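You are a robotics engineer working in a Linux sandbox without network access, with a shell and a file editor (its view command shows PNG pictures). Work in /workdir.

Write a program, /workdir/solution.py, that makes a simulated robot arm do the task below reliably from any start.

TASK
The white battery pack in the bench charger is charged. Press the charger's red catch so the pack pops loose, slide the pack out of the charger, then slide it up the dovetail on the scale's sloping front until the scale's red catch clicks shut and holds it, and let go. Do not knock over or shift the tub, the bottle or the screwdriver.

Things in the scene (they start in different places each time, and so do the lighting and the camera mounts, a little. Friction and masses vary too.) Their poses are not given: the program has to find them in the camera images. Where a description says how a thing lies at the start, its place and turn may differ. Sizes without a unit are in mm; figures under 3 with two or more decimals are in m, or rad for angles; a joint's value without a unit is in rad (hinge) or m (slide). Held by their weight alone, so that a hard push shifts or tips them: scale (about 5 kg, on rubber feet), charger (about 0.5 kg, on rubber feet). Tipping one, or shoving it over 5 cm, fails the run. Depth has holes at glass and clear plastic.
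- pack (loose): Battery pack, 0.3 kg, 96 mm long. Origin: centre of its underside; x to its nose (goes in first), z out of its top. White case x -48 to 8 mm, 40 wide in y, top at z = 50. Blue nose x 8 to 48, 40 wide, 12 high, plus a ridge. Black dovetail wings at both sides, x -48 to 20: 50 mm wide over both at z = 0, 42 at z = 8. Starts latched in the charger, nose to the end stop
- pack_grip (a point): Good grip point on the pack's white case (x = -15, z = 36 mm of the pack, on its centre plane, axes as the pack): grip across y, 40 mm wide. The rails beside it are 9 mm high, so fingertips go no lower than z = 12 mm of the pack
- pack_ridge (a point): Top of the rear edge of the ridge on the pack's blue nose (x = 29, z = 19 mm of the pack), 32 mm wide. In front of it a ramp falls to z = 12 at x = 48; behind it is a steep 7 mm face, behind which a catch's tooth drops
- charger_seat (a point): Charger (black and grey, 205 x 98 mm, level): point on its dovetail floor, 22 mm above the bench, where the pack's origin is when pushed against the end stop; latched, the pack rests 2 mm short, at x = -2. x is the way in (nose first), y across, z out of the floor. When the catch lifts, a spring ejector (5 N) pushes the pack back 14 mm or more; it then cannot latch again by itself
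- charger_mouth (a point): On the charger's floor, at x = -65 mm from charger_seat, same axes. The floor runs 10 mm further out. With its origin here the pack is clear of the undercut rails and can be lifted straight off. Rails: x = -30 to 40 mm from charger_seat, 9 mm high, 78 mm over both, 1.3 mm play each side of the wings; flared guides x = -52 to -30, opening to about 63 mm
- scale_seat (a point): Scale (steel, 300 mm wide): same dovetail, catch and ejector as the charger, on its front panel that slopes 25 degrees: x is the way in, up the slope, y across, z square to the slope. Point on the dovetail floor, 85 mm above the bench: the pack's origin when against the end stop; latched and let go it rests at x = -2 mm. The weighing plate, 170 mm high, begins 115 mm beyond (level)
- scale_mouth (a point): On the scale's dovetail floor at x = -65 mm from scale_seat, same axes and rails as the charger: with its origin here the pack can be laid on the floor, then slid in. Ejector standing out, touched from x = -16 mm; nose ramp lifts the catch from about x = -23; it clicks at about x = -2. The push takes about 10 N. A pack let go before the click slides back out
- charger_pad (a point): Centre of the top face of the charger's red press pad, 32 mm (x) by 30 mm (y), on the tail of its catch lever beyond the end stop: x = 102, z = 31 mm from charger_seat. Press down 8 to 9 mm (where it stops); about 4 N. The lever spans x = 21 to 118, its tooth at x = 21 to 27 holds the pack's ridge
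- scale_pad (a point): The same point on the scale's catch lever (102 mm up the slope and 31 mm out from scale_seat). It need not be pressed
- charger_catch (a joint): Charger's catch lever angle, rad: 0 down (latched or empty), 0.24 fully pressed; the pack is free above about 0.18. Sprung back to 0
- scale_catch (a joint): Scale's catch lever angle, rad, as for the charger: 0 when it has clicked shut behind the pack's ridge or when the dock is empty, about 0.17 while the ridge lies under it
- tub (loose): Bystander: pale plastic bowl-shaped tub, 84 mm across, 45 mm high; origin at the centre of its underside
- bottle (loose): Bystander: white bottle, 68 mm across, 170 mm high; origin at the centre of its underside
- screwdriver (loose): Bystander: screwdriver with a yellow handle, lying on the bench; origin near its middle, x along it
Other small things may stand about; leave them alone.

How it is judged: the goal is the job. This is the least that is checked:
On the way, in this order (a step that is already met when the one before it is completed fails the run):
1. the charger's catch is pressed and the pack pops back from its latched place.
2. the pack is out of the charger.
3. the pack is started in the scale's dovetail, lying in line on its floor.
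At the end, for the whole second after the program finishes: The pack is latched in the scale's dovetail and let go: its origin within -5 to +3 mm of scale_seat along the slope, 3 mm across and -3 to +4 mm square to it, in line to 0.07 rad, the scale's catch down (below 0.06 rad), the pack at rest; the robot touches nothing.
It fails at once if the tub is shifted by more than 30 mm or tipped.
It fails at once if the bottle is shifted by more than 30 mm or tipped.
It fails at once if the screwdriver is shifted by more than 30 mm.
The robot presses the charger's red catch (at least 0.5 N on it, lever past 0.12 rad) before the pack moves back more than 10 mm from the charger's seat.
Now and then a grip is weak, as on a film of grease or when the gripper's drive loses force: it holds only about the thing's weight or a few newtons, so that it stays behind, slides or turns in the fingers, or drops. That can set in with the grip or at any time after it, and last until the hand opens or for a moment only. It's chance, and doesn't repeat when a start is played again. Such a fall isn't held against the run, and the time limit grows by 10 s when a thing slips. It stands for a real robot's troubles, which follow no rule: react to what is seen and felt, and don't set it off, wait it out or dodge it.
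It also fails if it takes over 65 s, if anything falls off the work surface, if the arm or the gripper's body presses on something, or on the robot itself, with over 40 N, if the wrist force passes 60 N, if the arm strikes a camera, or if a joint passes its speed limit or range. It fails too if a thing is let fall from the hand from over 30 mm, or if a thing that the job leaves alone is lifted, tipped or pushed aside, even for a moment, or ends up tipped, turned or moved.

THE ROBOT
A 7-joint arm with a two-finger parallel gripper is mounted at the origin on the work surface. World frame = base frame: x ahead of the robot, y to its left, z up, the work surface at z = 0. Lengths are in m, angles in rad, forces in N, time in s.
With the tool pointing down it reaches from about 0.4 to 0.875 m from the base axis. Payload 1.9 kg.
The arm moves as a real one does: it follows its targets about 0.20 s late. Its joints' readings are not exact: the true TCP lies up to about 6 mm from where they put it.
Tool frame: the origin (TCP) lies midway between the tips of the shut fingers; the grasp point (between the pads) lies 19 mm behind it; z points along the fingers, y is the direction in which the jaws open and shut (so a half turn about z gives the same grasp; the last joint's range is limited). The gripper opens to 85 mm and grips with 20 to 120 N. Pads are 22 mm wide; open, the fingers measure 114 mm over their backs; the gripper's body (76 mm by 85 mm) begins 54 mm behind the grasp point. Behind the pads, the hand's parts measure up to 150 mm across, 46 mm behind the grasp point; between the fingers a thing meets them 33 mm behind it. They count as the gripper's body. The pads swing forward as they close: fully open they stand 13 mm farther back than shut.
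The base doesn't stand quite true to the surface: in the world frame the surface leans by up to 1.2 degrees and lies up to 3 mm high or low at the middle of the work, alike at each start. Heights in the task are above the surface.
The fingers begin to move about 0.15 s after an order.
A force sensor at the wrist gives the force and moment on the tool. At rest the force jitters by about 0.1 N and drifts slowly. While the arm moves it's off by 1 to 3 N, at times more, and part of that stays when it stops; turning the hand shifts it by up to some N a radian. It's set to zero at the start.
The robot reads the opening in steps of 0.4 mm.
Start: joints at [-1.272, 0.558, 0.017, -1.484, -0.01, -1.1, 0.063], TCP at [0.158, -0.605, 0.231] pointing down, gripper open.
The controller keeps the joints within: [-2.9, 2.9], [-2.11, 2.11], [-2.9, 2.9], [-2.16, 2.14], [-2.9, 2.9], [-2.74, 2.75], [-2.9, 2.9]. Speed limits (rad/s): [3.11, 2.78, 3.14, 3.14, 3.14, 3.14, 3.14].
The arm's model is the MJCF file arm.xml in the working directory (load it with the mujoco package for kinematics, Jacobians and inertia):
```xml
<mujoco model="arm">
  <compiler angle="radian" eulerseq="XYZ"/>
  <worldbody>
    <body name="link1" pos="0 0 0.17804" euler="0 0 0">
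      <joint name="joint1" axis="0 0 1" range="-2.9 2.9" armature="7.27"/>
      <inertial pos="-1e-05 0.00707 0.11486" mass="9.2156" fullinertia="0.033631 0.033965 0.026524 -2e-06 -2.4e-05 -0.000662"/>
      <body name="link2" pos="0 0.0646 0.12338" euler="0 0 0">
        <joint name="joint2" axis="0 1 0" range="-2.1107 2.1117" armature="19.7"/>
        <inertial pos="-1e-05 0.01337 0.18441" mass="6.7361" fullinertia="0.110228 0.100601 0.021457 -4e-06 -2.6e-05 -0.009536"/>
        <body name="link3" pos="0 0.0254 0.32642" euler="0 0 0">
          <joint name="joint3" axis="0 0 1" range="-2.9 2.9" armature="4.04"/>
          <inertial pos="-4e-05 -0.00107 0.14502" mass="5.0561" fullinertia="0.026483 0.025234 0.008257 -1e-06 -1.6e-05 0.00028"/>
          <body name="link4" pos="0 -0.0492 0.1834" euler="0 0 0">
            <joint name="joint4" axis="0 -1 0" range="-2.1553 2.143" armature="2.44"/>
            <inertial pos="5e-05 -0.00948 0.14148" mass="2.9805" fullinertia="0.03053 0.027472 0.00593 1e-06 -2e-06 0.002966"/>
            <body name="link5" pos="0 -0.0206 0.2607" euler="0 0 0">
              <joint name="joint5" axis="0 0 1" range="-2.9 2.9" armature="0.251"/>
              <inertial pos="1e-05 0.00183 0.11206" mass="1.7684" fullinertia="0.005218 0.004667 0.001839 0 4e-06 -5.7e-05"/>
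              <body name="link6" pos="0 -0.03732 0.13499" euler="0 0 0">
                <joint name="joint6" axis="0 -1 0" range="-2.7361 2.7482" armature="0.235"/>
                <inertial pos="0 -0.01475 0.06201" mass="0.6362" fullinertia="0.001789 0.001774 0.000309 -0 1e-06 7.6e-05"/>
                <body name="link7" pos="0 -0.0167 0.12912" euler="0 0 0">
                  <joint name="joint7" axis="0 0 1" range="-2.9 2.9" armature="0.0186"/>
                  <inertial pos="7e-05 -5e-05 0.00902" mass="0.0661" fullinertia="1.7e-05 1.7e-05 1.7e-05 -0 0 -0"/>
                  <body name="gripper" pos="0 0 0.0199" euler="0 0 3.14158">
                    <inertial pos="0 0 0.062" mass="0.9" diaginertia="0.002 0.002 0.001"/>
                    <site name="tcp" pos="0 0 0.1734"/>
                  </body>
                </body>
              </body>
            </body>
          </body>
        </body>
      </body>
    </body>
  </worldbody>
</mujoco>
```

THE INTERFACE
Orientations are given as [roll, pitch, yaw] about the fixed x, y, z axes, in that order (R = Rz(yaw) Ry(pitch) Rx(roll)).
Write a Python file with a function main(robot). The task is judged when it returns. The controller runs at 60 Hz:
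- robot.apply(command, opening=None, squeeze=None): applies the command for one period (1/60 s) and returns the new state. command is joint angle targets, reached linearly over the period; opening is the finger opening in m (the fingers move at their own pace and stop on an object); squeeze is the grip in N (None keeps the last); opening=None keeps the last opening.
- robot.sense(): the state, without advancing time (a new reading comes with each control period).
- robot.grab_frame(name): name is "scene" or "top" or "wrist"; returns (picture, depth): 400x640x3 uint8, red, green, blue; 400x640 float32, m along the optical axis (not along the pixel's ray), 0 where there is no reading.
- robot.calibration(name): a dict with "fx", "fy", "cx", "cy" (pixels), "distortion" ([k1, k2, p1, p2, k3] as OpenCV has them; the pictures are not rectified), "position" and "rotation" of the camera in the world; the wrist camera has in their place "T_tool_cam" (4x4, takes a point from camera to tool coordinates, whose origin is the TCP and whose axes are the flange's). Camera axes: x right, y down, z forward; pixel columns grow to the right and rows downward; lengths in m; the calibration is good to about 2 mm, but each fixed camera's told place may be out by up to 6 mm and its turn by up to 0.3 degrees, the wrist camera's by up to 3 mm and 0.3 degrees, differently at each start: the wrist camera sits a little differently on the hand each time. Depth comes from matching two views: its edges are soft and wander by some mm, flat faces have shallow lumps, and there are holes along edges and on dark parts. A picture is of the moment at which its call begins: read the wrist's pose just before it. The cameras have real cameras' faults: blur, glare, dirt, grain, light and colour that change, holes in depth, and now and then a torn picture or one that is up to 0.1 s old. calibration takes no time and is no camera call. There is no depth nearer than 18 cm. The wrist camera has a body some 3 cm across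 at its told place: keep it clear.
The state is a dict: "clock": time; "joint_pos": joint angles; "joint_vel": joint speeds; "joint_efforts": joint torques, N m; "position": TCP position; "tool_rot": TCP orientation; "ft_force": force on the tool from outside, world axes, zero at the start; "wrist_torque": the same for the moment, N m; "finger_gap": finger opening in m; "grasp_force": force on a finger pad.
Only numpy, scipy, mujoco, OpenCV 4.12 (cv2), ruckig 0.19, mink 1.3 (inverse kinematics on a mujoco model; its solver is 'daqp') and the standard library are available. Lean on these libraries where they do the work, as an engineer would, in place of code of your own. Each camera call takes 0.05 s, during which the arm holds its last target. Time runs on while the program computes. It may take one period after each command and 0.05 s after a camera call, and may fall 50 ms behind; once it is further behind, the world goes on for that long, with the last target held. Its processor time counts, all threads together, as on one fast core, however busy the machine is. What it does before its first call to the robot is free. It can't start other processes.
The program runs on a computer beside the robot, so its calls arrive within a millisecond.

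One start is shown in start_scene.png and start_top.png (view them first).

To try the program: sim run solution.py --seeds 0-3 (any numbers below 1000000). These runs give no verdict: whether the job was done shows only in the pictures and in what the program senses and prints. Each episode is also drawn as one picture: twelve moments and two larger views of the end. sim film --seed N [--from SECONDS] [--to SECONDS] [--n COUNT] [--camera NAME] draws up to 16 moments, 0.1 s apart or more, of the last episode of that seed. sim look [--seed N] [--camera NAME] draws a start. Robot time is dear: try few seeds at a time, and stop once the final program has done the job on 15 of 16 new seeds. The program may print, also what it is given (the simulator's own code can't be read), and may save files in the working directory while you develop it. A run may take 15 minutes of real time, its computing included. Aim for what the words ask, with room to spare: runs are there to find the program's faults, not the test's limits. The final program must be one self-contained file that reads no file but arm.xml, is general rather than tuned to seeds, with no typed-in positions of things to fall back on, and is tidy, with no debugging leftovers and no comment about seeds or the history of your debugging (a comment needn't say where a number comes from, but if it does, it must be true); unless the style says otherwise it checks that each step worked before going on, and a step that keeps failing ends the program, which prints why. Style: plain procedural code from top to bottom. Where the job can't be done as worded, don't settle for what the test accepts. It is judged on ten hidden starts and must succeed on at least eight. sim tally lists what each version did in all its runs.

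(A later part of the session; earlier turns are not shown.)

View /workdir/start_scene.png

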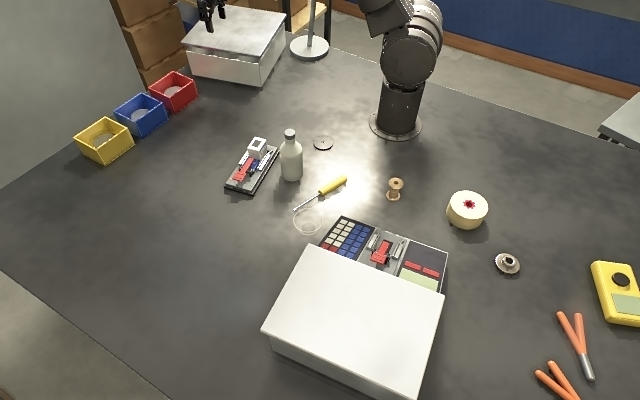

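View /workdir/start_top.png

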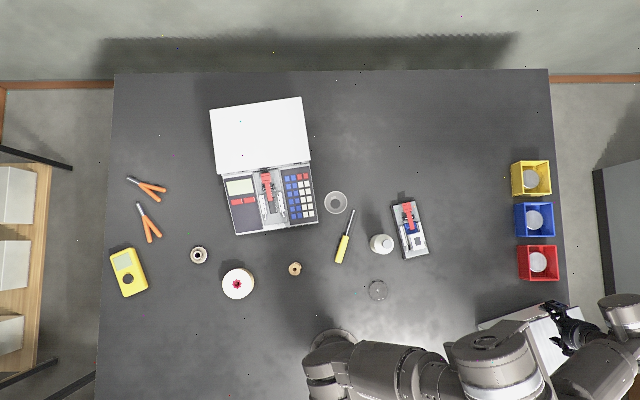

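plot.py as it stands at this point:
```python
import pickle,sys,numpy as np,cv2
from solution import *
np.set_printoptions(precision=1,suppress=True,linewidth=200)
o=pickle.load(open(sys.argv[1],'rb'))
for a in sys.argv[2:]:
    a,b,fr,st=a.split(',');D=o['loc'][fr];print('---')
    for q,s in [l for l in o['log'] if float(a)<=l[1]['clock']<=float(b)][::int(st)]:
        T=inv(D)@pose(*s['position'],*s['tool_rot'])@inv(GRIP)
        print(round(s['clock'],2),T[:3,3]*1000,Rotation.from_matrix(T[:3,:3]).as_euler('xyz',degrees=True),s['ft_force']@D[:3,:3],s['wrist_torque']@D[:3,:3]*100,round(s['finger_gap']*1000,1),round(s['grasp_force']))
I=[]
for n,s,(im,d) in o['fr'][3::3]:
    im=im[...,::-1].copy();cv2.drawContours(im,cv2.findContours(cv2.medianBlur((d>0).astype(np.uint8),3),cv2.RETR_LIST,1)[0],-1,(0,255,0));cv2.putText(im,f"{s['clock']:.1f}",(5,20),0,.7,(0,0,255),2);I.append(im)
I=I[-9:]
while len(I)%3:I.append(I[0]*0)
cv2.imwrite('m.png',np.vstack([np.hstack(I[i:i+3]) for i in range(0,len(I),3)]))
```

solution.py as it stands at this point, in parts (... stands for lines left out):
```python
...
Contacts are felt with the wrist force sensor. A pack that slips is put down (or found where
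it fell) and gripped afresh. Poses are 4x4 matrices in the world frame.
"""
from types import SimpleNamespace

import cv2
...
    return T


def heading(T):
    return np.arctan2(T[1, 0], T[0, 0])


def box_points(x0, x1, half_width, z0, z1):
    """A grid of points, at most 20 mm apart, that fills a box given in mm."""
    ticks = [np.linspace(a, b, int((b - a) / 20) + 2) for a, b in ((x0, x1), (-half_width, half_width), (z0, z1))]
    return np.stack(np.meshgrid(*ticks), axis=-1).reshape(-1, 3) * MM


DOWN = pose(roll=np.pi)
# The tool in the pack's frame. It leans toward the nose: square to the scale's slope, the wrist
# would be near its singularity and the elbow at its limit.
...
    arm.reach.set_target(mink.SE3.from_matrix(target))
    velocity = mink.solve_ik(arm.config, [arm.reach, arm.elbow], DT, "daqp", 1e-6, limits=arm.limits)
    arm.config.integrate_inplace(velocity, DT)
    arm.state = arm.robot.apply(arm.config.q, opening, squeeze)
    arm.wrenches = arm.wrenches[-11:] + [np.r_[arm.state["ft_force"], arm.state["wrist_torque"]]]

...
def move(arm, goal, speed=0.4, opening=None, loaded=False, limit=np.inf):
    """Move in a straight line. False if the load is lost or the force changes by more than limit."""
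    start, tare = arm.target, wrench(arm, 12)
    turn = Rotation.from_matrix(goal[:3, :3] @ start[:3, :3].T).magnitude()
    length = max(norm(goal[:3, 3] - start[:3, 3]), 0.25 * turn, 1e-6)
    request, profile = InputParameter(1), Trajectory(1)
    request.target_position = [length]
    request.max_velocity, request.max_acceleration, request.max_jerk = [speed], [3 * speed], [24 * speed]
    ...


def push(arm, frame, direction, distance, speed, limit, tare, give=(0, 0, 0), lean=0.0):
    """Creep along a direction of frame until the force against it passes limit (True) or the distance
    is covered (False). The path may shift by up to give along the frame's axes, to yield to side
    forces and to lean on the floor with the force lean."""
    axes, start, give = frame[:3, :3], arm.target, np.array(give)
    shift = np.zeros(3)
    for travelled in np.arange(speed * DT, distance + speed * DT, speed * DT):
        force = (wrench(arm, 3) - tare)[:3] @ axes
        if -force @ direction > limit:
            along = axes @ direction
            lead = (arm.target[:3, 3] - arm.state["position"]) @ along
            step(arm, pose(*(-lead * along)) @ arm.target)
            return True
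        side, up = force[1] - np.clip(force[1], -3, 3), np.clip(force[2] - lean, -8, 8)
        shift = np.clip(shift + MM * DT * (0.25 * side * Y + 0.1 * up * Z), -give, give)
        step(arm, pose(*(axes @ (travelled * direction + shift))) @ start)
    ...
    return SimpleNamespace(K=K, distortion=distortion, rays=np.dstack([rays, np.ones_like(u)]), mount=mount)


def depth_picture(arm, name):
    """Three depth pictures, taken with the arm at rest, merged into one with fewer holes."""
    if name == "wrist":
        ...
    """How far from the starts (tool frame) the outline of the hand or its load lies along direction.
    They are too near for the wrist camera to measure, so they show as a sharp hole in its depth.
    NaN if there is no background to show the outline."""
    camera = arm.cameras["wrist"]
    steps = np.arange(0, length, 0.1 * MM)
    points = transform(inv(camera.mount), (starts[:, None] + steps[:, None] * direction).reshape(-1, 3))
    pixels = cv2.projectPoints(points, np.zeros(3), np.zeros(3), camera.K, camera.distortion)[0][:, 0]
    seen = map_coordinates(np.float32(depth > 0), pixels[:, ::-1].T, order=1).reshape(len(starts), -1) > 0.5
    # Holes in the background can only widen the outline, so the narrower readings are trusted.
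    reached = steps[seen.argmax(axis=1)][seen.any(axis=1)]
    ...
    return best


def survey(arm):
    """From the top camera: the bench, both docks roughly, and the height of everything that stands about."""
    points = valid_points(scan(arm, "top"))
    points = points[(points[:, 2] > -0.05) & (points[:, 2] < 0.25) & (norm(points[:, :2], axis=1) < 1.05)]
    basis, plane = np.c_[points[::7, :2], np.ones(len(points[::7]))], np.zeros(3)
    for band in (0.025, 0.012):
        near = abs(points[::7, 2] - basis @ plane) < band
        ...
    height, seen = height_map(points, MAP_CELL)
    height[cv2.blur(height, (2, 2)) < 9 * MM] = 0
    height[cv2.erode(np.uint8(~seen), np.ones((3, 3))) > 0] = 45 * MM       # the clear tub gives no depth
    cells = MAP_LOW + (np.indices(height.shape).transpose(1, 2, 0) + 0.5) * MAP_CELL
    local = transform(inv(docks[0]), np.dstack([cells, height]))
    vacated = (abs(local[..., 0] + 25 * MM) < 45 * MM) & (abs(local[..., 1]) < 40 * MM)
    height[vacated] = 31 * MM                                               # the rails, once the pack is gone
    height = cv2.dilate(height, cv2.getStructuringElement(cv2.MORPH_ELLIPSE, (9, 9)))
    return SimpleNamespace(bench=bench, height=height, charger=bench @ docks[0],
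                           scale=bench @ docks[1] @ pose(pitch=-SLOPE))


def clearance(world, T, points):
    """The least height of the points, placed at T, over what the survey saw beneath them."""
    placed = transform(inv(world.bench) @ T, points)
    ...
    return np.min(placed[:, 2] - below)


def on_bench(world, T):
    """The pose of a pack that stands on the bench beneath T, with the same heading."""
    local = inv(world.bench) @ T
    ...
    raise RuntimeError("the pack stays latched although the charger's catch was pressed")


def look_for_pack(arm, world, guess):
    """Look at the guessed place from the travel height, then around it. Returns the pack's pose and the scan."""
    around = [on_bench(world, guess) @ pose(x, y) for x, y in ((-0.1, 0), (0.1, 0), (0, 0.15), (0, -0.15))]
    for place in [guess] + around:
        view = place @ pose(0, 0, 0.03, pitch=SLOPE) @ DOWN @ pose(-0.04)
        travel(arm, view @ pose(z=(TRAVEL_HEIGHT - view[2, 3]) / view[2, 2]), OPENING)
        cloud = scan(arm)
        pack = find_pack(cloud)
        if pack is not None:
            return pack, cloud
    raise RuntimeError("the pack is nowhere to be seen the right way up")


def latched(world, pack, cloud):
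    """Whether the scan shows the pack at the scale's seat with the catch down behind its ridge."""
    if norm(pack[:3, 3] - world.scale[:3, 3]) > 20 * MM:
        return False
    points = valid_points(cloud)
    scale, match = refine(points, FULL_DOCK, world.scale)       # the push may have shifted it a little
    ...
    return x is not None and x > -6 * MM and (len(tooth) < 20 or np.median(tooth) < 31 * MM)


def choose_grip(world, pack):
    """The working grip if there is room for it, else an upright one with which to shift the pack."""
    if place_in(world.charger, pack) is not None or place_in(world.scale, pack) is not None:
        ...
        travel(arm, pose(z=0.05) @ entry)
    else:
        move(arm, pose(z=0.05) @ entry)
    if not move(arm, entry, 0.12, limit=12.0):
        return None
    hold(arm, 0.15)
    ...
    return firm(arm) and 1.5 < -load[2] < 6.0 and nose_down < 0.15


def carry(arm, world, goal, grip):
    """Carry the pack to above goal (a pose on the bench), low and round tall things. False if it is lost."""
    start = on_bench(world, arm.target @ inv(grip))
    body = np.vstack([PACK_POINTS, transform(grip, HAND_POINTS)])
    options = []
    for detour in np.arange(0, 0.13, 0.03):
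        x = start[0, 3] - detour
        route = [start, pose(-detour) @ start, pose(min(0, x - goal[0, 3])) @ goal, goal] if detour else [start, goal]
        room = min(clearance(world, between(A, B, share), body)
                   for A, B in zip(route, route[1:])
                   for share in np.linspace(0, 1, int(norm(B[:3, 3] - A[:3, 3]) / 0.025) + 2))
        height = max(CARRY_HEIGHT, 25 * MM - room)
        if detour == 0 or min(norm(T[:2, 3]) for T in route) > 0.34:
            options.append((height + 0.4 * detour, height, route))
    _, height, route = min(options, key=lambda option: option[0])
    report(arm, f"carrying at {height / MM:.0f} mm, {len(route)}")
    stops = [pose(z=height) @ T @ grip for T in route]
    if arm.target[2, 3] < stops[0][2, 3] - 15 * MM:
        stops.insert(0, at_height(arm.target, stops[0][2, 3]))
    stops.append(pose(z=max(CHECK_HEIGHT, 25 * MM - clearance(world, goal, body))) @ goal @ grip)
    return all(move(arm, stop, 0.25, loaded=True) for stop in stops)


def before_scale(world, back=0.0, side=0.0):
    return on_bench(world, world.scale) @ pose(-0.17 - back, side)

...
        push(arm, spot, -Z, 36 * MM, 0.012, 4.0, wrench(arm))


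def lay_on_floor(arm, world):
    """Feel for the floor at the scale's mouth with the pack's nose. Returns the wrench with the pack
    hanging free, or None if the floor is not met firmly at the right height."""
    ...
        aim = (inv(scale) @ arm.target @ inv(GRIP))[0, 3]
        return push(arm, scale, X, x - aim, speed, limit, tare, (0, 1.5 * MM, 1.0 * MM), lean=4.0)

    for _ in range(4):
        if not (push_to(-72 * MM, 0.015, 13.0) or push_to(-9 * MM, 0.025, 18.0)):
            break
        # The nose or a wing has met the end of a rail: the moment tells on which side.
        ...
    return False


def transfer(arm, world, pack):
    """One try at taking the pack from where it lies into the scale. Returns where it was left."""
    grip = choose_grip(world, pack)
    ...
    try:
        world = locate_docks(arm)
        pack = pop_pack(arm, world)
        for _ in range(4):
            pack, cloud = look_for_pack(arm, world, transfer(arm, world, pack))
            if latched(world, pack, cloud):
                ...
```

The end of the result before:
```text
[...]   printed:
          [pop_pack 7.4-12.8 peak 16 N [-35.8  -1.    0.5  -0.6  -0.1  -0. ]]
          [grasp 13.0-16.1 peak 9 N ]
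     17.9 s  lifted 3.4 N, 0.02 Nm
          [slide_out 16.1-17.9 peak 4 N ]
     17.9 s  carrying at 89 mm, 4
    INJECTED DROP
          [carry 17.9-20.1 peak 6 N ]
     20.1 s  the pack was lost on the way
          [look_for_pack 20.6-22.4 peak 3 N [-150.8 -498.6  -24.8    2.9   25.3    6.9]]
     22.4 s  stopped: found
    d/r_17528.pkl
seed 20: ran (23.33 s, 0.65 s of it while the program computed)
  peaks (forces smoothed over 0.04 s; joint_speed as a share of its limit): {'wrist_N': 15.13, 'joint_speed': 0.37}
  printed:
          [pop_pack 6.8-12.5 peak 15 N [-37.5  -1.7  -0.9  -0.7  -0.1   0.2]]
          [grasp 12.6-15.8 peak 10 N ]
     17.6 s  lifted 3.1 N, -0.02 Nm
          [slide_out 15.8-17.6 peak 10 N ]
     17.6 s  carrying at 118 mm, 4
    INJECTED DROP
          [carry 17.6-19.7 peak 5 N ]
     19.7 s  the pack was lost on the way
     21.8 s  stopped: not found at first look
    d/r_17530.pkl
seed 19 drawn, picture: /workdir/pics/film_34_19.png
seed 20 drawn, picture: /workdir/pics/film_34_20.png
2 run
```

```bash
cd /workdir; python plot.py d/r_15979.pkl 15.7,16.6,charger,5; python - <<'E'
import cv2,numpy as np
I=[cv2.imread(f'pics/{n}.png')[675:,:600] for n in ('film_30_15','film_30_16','film_31_17','film_34_19','film_34_20','film_32_18')]
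cv2.imwrite('m.png',np.vstack([np.hstack(I[:3]),np.hstack(I[3:])]))
E
sim film --seed 15 --from 28.7 --to 30.2 --n 12 --camera wrist
```

View /workdir/m.png

```text
---
15.71 [-41.7   0.5  -0.3] [ 0.  -0.8  0. ] [ 0.2 -0.4  0.1] [  0.6 -35.    0.7] 62.2 0
15.79 [-41.9   0.3  -0.2] [-0.  -0.8  0. ] [ 0.3 -0.4 -0.1] [  0.1 -35.3   0.7] 56.1 0
15.88 [-42.1  -0.1  -0.1] [-0.  -0.8 -0. ] [-0.2 -0.4  0.3] [  0.3 -35.9   1.1] 44.0 0
15.96 [-42.2  -0.3   0. ] [-0.1 -0.8 -0. ] [-0.8  0.1  1.7] [  2.5 -14.5  -4.5] 39.8 25
16.04 [-42.1  -0.3   0.1] [-0.1 -0.8 -0. ] [0.1 0.  2.1] [ -2.7 -19.1  -3.1] 39.4 37
16.12 [-42.1  -0.3   0.1] [-0.1 -0.8 -0. ] [ 0.4 -0.7  2.5] [-24.4 -17.4   5.9] 39.4 45
16.21 [-42.1  -0.3   0.1] [-0.1 -0.8 -0. ] [-0.2 -0.8 -0.4] [-16.6 -35.9   4.3] 39.8 12
16.29 [-42.1  -0.3   0. ] [-0.1 -0.8 -0. ] [-0.1 -0.8 -0.3] [-16.9 -35.7   3.5] 39.8 11
16.38 [-42.1  -0.3   0.1] [-0.1 -0.8 -0. ] [-0.3 -0.9 -0.3] [-17.5 -35.    4.3] 39.8 10
16.46 [-42.1  -0.3   0.1] [-0.1 -0.8 -0. ] [-0.2 -0.8 -0.3] [-17.2 -36.    3.4] 39.8 10
16.54 [-42.   -0.3   0.2] [-0.1 -0.8 -0. ] [-0.  -0.8 -0.6] [-12.6 -37.4   2.8] 39.8 10
picture: /workdir/pics/part_2_15.png
```

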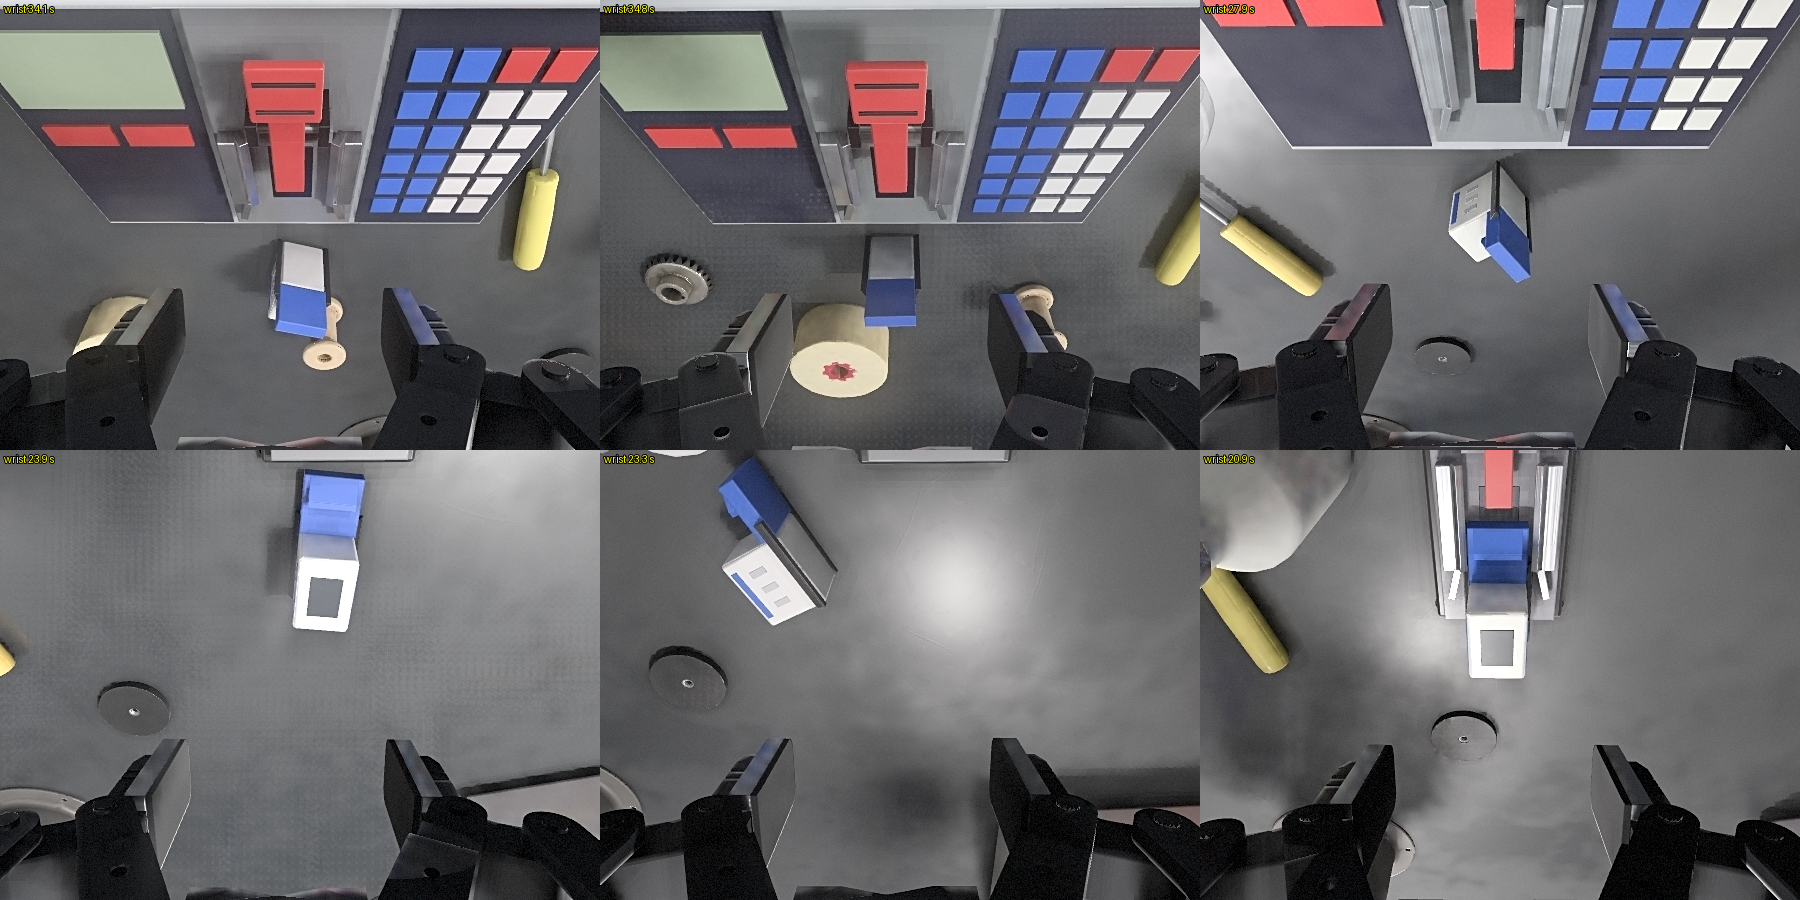

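```bash
cd /workdir; cp solution.py v_before_righting.py; python - <<'E'
s=open('solution.py').read()
def rep(a,b):
    global s
    assert s.count(a)==1,a
    s=s.replace(a,b)
def between(a,b,new):
    global s
    i=s.index(a);j=s.index(b,i);s=s[:i]+new+s[j:]

between("DOWN = pose(roll=np.pi)","# ------",'''def grip_at(x, z, lean):
    """The tool in the pack's frame for a grip across it at (x, z) mm, leaning toward the nose (degrees)."""
    return pose(x * MM, 0, z * MM, pitch=np.radians(lean)) @ DOWN @ pose(z=16 * MM)


DOWN = pose(roll=np.pi)
# The working grip leans: square to the scale's slope, the wrist would be near its singularity
# and the elbow at its limit.
GRIP = grip_at(-15, 36, 33)
# Grips for a fallen pack, each with the pose in which it is put down again. Held by its nose or
# its side it cannot be laid quite flat; it is stood on an edge from which it settles upright.
EDGE_TILT = np.radians(34)
SHIFTING_GRIPS = (
    [(grip_at(-15, 36, lean), pose()) for lean in (33, 0, 55)]
    + [(grip_at(42, 8, lean), pose(-48 * MM) @ pose(pitch=-EDGE_TILT) @ pose(48 * MM)) for lean in (90, 100, 110)]
    + [(pose(-20 * MM, 0, 25 * MM, roll=-side * np.pi / 2) @ grip_at(0, 18, lean),
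        pose(y=-side * 25 * MM, roll=side * EDGE_TILT) @ pose(y=side * 25 * MM))
       for side in (1, -1) for lean in (0, 15, -15)])
HAND_POINTS = np.vstack([box_points(-20, 20, 72, -100, -60),        # knuckles
                         box_points(-40, 40, 45, -250, -70),        # body and flange
                         box_points(-70, 70, 70, -380, -250),       # wrist
                         box_points(48, 88, 20, -165, -123)])       # camera
PACK_POINTS = box_points(-48, 48, 25, 0, 50)


''')
rep('''    """A grid of points, at most 20 mm apart, that fills a box given in mm."""
    ticks = [np.linspace(a, b, int((b - a) / 20) + 2)''','''    """A grid of points, at most 30 mm apart, that fills a box given in mm."""
    ticks = [np.linspace(a, b, int((b - a) / 30) + 2)''')
rep('''def heading(T):''','''def span(A, B):
    """The length of the way from A to B, a radian of turn counting as 0.25 m."""
    return max(norm(B[:3, 3] - A[:3, 3]), 0.25 * Rotation.from_matrix(B[:3, :3] @ A[:3, :3].T).magnitude())


def along(stops):
    """Poses about 30 mm apart on the straight lines through the stops."""
    for A, B in zip(stops, stops[1:]):
        for share in np.linspace(0, 1, int(span(A, B) / 0.03) + 2):
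            yield between(A, B, share)


def heading(T):''')
rep('''    turn = Rotation.from_matrix(goal[:3, :3] @ start[:3, :3].T).magnitude()
    length = max(norm(goal[:3, 3] - start[:3, 3]), 0.25 * turn, 1e-6)
''','''    length = max(span(start, goal), 1e-6)
''')
between("def step(","    arm.state = arm.robot.apply",'''def solve(arm, config, target, period):
    arm.reach.set_target(mink.SE3.from_matrix(target))
    velocity = mink.solve_ik(config, [arm.reach, arm.elbow], period, "daqp", 1e-6, limits=arm.limits)
    config.integrate_inplace(velocity, period)


def reachable(arm, stops):
    """Whether the arm can go from where it is through the stops, clear of its limits and its wrist singularity."""
    config = mink.Configuration(arm.config.model, arm.config.q)
    for target in along([arm.target] + stops):
        for _ in range(2):
            solve(arm, config, target, 0.1)
        margin = np.min(config.model.jnt_range[:, 1] - abs(config.q))
        if norm(arm.reach.compute_error(config)) > 0.01 or margin < 0.01 or abs(config.q[5]) < 0.25:
            return False
    return True


def step(arm, target, opening=None, squeeze=None):
    arm.target = target
    solve(arm, arm.config, target, DT)
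''')
rep('''            along = axes @ direction
            lead = (arm.target[:3, 3] - arm.state["position"]) @ along
            step(arm, pose(*(-lead * along)) @ arm.target)
            return True
''','''            lead = (arm.target[:3, 3] - arm.state["position"]) @ axes @ direction
            step(arm, pose(*(-lead * axes @ direction)) @ arm.target)
            return True
        if loaded and not holding(arm):
            break
''')
rep('''    shift = np.zeros(3)
    for travelled''','''    shift, loaded = np.zeros(3), holding(arm)
    for travelled''')
rep('''or the distance
    is covered (False). The path may shift by up to give along the frame's axes, to yield to side
    forces and to lean on the floor with the force lean."""''','''or the distance
    is covered or the load lost (False). The path may shift by up to give along the frame's axes, to
    yield to side forces and to lean on the floor with the force lean."""''')
rep('''def survey(arm):''','''def find_fallen_pack(world, cloud):
    """The pose of a pack that stands on its tail or lies on its side; None if none is in view."""
    points = transform(inv(world.bench), valid_points(cloud[::3, ::3]))
    points = points[(points[:, 2] > height_under(world, points) + 10 * MM) & (points[:, 2] < 0.11)]
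    if len(points) < 150:
        return None
    points = points[norm(points[:, :2] - np.median(points[:, :2], axis=0), axis=1) < 0.07]
    if len(points) < 150:
        return None
    points = points[::len(points) // 250 + 1]
    low = np.array([(x0, -y1, 0) for x0, _, _, y1, _, _ in PACK]) * MM
    high = np.array([(x1, y1, (z0 + z1) / 2) for _, x1, _, y1, z0, z1 in PACK]) * MM

    def distance(T):
        local = transform(inv(T), points)[:, None]
        outside = np.maximum(low - local, local - high)
        return np.min(norm(np.maximum(outside, 0), axis=2) + np.minimum(outside.max(axis=2), 0), axis=1) / MM

    def fitted(T, free, rounds):
        def moved(v):
            shift = pose(*((v - 1) @ (np.diag([1, 1, 1, 20, 20, 20]) * MM)[free]))
            return pose(*T[:3, 3]) @ shift @ pose(*-T[:3, 3]) @ T

        fit = least_squares(lambda v: distance(moved(v)), np.ones(len(free)), loss="soft_l1",
                            diff_step=0.01, x_scale=10, max_nfev=rounds)
        return fit.cost, moved(fit.x)

    rests = [pose(20 * MM, 0, 48 * MM, pitch=-np.pi / 2)]
    rests += [pose(10 * MM, side * 20 * MM, 25 * MM, roll=side * np.radians(96)) for side in (1, -1)]
    rests = rests[:1] if np.percentile(points[:, 2], 95) > 65 * MM else rests[1:]
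    fits = [fitted(pose(*points[:, :2].mean(axis=0), yaw=yaw) @ rest, [0, 1, 5], 10)
            for rest in rests for yaw in np.radians(np.arange(0, 360, 45))]
    _, T = fitted(min(fits, key=lambda fit: fit[0])[1], list(range(6)), 20)
    return world.bench @ T if np.mean(abs(distance(T)) < 2.5) > 0.75 else None


def survey(arm):''')
rep('''    points = valid_points(scan(arm, "top"))
''','''    points = valid_points(scan(arm, "top"))
    grey = cv2.cvtColor(arm.robot.grab_frame("top")[0], cv2.COLOR_RGB2GRAY)
''')
rep('''    cells = MAP_LOW + (np.indices(height.shape).transpose(1, 2, 0) + 0.5) * MAP_CELL
''','''    cells = MAP_LOW + (np.indices(height.shape).transpose(1, 2, 0) + 0.5) * MAP_CELL
    # Things too thin for the depth, such as the screwdriver's shaft, stand out in the picture.
    detail = np.uint8(cv2.absdiff(grey, cv2.medianBlur(grey, 9)) > 25)
    _, labels, stats, _ = cv2.connectedComponentsWithStats(detail)
    detail = np.float32(detail * (stats[labels, 4] > 10))
    pixels = project(arm.cameras["top"], transform(bench, np.dstack([cells, 0 * height]).reshape(-1, 3)))
    thin = map_coordinates(detail, pixels, order=1).reshape(height.shape) > 0.3
    height[thin] = np.maximum(height[thin], 10 * MM)
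''')
rep('''    camera = arm.cameras["wrist"]
    steps = np.arange(0, length, 0.1 * MM)
    points = transform(inv(camera.mount), (starts[:, None] + steps[:, None] * direction).reshape(-1, 3))
    pixels = cv2.projectPoints(points, np.zeros(3), np.zeros(3), camera.K, camera.distortion)[0][:, 0]
    seen = map_coordinates(np.float32(depth > 0), pixels[:, ::-1].T, order=1)''','''    steps = np.arange(0, length, 0.1 * MM)
    pixels = project(arm.cameras["wrist"], (starts[:, None] + steps[:, None] * direction).reshape(-1, 3))
    seen = map_coordinates(np.float32(depth > 0), pixels, order=1)''')
rep('''def depth_picture(''','''def project(camera, points):
    """Rows and columns at which a camera sees points given in the frame that carries it."""
    local = transform(inv(camera.mount), points)
    return cv2.projectPoints(local, np.zeros(3), np.zeros(3), camera.K, camera.distortion)[0][:, 0, ::-1].T


def depth_picture(''')
between("def clearance(","def on_bench(",'''def height_under(world, points):
    """The height that the survey saw at points of the bench's frame, with a margin round every thing."""
    return map_coordinates(world.height, ((points[:, :2] - MAP_LOW) / MAP_CELL - 0.5).T, order=0, mode="nearest")


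def clearance(world, T, points):
    """The least height of the points, placed at T, over what stands beneath them."""
    placed = transform(inv(world.bench) @ T, points)
    return np.min(placed[:, 2] - height_under(world, placed))


def before_scale(world):
    """The place on the bench in front of the scale's dovetail."""
    return on_bench(world, world.scale) @ pose(-0.17)


''')
between("def before_scale(world, back","def lay_on_floor(",'''def ways_down(world, start, grip, tilt):
    """Ways of taking the pack from the tool pose start to a free patch of the bench where the working
    grip can take it, the handiest first: each the stops up to 25 mm above the bench."""
    home = before_scale(world)
    spots = [home @ pose(x, y, yaw=yaw) for x in (0, -0.04, 0.05, 0.1) for y in np.arange(-0.3, 0.31, 0.05)
             for yaw in np.radians([0, 30, -30, 60, -60, 90, -90])]
    spots.sort(key=lambda T: norm(T[:3, 3] - home[:3, 3]) + 0.08 * abs(heading(inv(home) @ T)))
    body = np.vstack([transform(inv(grip), PACK_POINTS), HAND_POINTS])
    for spot in spots:
        end = spot @ tilt @ grip
        if (clearance(world, spot, PACK_POINTS) > -1 * MM and clearance(world, end, HAND_POINTS) > 8 * MM
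                and clearance(world, spot @ GRIP, HAND_POINTS) > 5 * MM):
            end = pose(z=25 * MM) @ end
            lift = pose(z=max(0, 15 * MM - min(clearance(world, T, body) for T in along([start, end]))))
            if lift[2, 3] < 0.11:
                yield [lift @ start, lift @ end, end]


def way_down(arm, world, grip, tilt, approach=()):
    """The first way down that the arm can follow, after the tool poses approach; None if there is none."""
    start = approach[-1] if approach else arm.target
    for stops in islice(ways_down(world, start, grip, tilt), 12):
        if reachable(arm, [*approach, *stops, pose(z=-25 * MM) @ stops[-1], at_height(stops[-1], TRAVEL_HEIGHT)]):
            return stops
    return None


def put_down(arm, world, stops):
    """Follow a way down and lower the pack until it meets the bench."""
    if all(move(arm, stop, speed, loaded=True, limit=15.0) for stop, speed in zip(stops, (0.2, 0.3, 0.15))):
        settle(arm, 2 * MM)
        push(arm, world.bench, -Z, 33 * MM, 0.012, 4.0, wrench(arm))


''')
between("def look_for_pack(","def latched(",'''def look_for_pack(arm, world, guess):
    """Look at the guessed place from the travel height, then around it. Returns the pack's pose and the scan."""
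    around = [on_bench(world, guess) @ pose(x, y) for x, y in ((-0.08, 0), (0.1, 0), (0, 0.16), (0, -0.16))]
    around += [before_scale(world), world.scale]
    for place in [guess] + sorted(around, key=lambda T: norm(T[:3, 3] - guess[:3, 3])):
        view = place @ pose(0, 0, 0.03, pitch=SLOPE) @ DOWN @ pose(-0.04)
        travel(arm, view @ pose(z=(TRAVEL_HEIGHT - view[2, 3]) / view[2, 2]), OPENING)
        cloud = scan(arm)
        pack = find_pack(cloud)
        if pack is None:
            pack = find_fallen_pack(world, cloud)
        if pack is not None:
            return pack, cloud
    raise RuntimeError("the pack cannot be found, or lies upside down")


''')
between("def choose_grip(","    if not move(arm, entry",'''def approach(arm, world, tool):
    """The stops by which the hand comes down to a grip on a loose pack; None if it cannot."""
    stops = [at_height(tool, TRAVEL_HEIGHT), tool]
    pointing_down = tool[2, 2] < -np.cos(np.radians(50))
    return stops if pointing_down and clearance(world, tool, HAND_POINTS) > 0 and reachable(arm, stops) else None


def grasp(arm, world, pack, grip):
    """Close the fingers on the pack. Returns the wrench of the empty hand, or None on a miss."""
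    # The last few mm run the way the pack will go, upward and out of the charger: joints that
    # have to reverse stick for a moment, which would drive the gripped pack into its floor.
    run_up = 8 * MM if place_in(world.charger, pack) is not None else 0
    entry = pose(z=-2 * MM) @ pack @ pose(run_up) @ grip
    if arm.target[2, 3] > TRAVEL_HEIGHT - 5 * MM:
        travel(arm, pose(z=0.05) @ entry)
    else:
        move(arm, pose(z=0.05) @ entry)
''')
rep('''        room = min(clearance(world, between(A, B, share), body)
                   for A, B in zip(route, route[1:])
                   for share in np.linspace(0, 1, int(norm(B[:3, 3] - A[:3, 3]) / 0.025) + 2))
        height = max(CARRY_HEIGHT, 25 * MM - room)
''','''        height = max(CARRY_HEIGHT, 25 * MM - min(clearance(world, T, body) for T in along(route)))
''')
between("def carry(","    options = []",'''def carry(arm, world):
    """Carry the pack to the front of the scale, low and round tall things. False if it is lost."""
    start, goal = on_bench(world, arm.target @ inv(GRIP)), before_scale(world)
    body = np.vstack([PACK_POINTS, transform(GRIP, HAND_POINTS)])
''')
rep("stops = [pose(z=height) @ T @ grip for T in route]","stops = [pose(z=height) @ T @ GRIP for T in route]")
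rep("@ goal @ grip)","@ goal @ GRIP)")
between("def transfer(","def main(",'''def let_go(arm):
    hold(arm, 0.45, opening=OPENING)


def shift_pack(arm, world, pack):
    """Take a pack that the working grip cannot get at and put it upright on a free patch. Returns where."""
    for grip, tilt in SHIFTING_GRIPS:
        for held in (grip, grip @ pose(yaw=np.pi)):
            stops = approach(arm, world, pack @ held)
            stops = stops and way_down(arm, world, held, tilt, stops)
            if stops:
                report(arm, "righting the pack and moving it to a free patch")
                if grasp(arm, world, pack, held) is not None:
                    put_down(arm, world, stops)
                left = on_bench(world, tool_pose(arm) @ inv(held) @ inv(tilt)) if holding(arm) else None
                let_go(arm)
                move(arm, arm.target @ pose(z=-0.05), 0.15)
                return left if left is not None else pose(*arm.target[:2, 3])
    raise RuntimeError("the pack lies where the hand cannot get at it")


def transfer(arm, world, pack):
    """One try at taking the pack from where it lies into the scale. Returns where to look for it next."""
    in_charger, in_scale = place_in(world.charger, pack), place_in(world.scale, pack)
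    if in_charger is not None:
        pack = world.charger @ pose(in_charger)
    elif in_scale is not None:
        pack = world.scale @ pose(in_scale)
    elif not approach(arm, world, pack @ GRIP):
        return shift_pack(arm, world, pack)

    tare = grasp(arm, world, pack, GRIP)
    if tare is None:
        report(arm, "the grip missed")
        let_go(arm)
        return on_bench(world, pack)
    if in_charger is not None and not slide_out(arm, world, tare):
        report(arm, "the pack did not come with the hand")
        push(arm, world.charger, -Z, held_at(arm, world.charger)[2], 0.012, 4.0, tare)
        let_go(arm)
        return pack
    if in_scale is None and not carry(arm, world):
        report(arm, "the pack was lost on the way")
        left = on_bench(world, tool_pose(arm))
        let_go(arm)
        return left
    if in_scale is not None:
        home = insert(arm, world, tare)
    else:
        home = pack_sits_true(arm) and insert(arm, world, lay_on_floor(arm, world))
    if home:
        let_go(arm)
        return world.scale

    left = before_scale(world)
    if holding(arm):
        report(arm, "putting the pack down to grip it afresh")
        stops = way_down(arm, world, GRIP, pose())
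        if stops is None:
            raise RuntimeError("the pack has slipped in the fingers and there is no room to put it down")
        put_down(arm, world, stops)
        left = on_bench(world, tool_pose(arm) @ inv(GRIP))
    let_go(arm)
    return left


''')
rep("from types import","from itertools import islice\nfrom types import")
rep("        for _ in range(4):\n            pack, cloud","        for _ in range(6):\n            pack, cloud")
open('solution.py','w').write(s)
E
cat > t4.py <<'E'
import pickle,glob,time,solution as S
from solution import *
np.set_printoptions(precision=1,suppress=True,linewidth=200)
cv2.setNumThreads(1)
def show(T): return None if T is None else np.r_[T[:3,3]*1000,Rotation.from_matrix(T[:3,:3]).as_euler('xyz',degrees=True)]
class Fake:
    def __init__(s,fr,o,st): s.fr=list(fr);s.o=o;s.st=st
    def grab_frame(s,n): s.fr.append(s.fr.pop(0));return s.fr[-1]
    def sense(s): return s.st
    def calibration(s,n): return s.o['cal'][n]
S.settle=S.hold=lambda *a,**k:0
I=[];J=[]
for f in sorted(glob.glob('d/r_*')):
    o=pickle.load(open(f,'rb'));fr=o['fr']
    arm=connect(Fake([x[2] for x in fr[:3]],o,fr[0][1]));w=survey(arm);w.scale=o['loc']['scale'];w.charger=o['loc']['charger']
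    h=cv2.applyColorMap(np.uint8(np.clip(w.height/.12*255,0,255)),cv2.COLORMAP_TURBO)
    arm=connect(Fake([x[2] for x in fr[-3:]],o,fr[-1][1]));c=scan(arm)
    t=time.process_time();p=find_pack(c);kind='upright'
    if p is None: p=find_fallen_pack(w,c);kind='fallen'
    print(f,kind,None if p is None else (show(inv(before_scale(w))@p),p[:3,3]*1000),round(time.process_time()-t,2))
    im=fr[-1][2][0][...,::-1].copy()
    if p is not None:
        for x0,x1,_,y,z,_ in PACK:
            C=np.array([(x,b,c_) for x in(x0,x1) for b in(-y,y) for c_ in(0,z)])*MM;uv=project(arm.cameras['wrist'],transform(inv(tool_pose(arm))@p,C))[::-1].T.astype(int)
            for i in range(8):
                for k in(1,2,4): cv2.line(im,tuple(uv[i]),tuple(uv[i^k]),(0,200,0))
        t=time.process_time();done=approach(arm,w,p@GRIP)
        print('  direct',bool(done))
        for gi,(g,tilt) in enumerate(SHIFTING_GRIPS):
            for ht in (0,np.pi):
                if done: break
                held=g@pose(yaw=ht);a=approach(arm,w,p@held);st=a and way_down(arm,w,held,tilt,a)
                if a: print('  grip',gi,ht,'way',st and (show(inv(before_scale(w))@st[-1]@inv(held)),(st[1][2,3]-st[2][2,3]).round(3)*1000),round(time.process_time()-t,2))
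                if st:
                    done=1;P=transform(st[-1],np.vstack([HAND_POINTS,transform(inv(held),PACK_POINTS)]));ij=((P[:,:2]-MAP_LOW)/MAP_CELL).astype(int);h[ij[:,0],ij[:,1]]=255
    I.append(np.vstack([im,cv2.resize(h[::-1,::-1],None,fx=2,fy=2,interpolation=0)]))
cv2.imwrite('m.png',np.vstack([np.hstack(I[:3]),np.hstack(I[3:6])]))
E
OPENBLAS_NUM_THREADS=1 python t4.py
```

View /workdir/m.png

```text
d/r_10871.pkl fallen (array([ 35.9,   4.7,  32.7,  90.5, -13.7,  73.5]), array([394.3, 176.9,  37.9])) 0.33
  direct False
d/r_10872.pkl fallen (array([ 44.3,   4.2,  47.8, -78.8, -87.8,  81. ]), array([396.3, 272.9,  54.7])) 0.22
  direct False
  grip 3 0 way (array([ -0.2,  41.7,  51.8,  -0. , -34. ,  90. ]), np.float64(18.0)) 0.1
d/r_14279.pkl fallen (array([  34.7,  -14.1,   51.6, -137.9,  -89.7,   82.2]), array([ 465.5, -252.4,   50.2])) 0.2
  direct False
  grip 3 0 way (array([-44.4,  -7. ,  51.8,   0. , -34. ,  60. ]), np.float64(16.0)) 0.09
d/r_15979.pkl upright (array([  94.6, -496. ,   29.8,    0.2,    0.8,   11.5]), array([ 401.5, -185. ,   26.9])) 0.04
  direct True
d/r_17528.pkl upright (array([  42.4, -498.4,   -0.4,   -0.3,    0.8,    6.1]), array([ 391.2, -331.6,    1.3])) 0.05
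  direct True
d/r_17530.pkl fallen (array([   4.5, -465. ,   19.9,  -95.8,    0.3,   49.6]), array([ 391.2, -238.1,   28.7])) 0.31
  direct False
```

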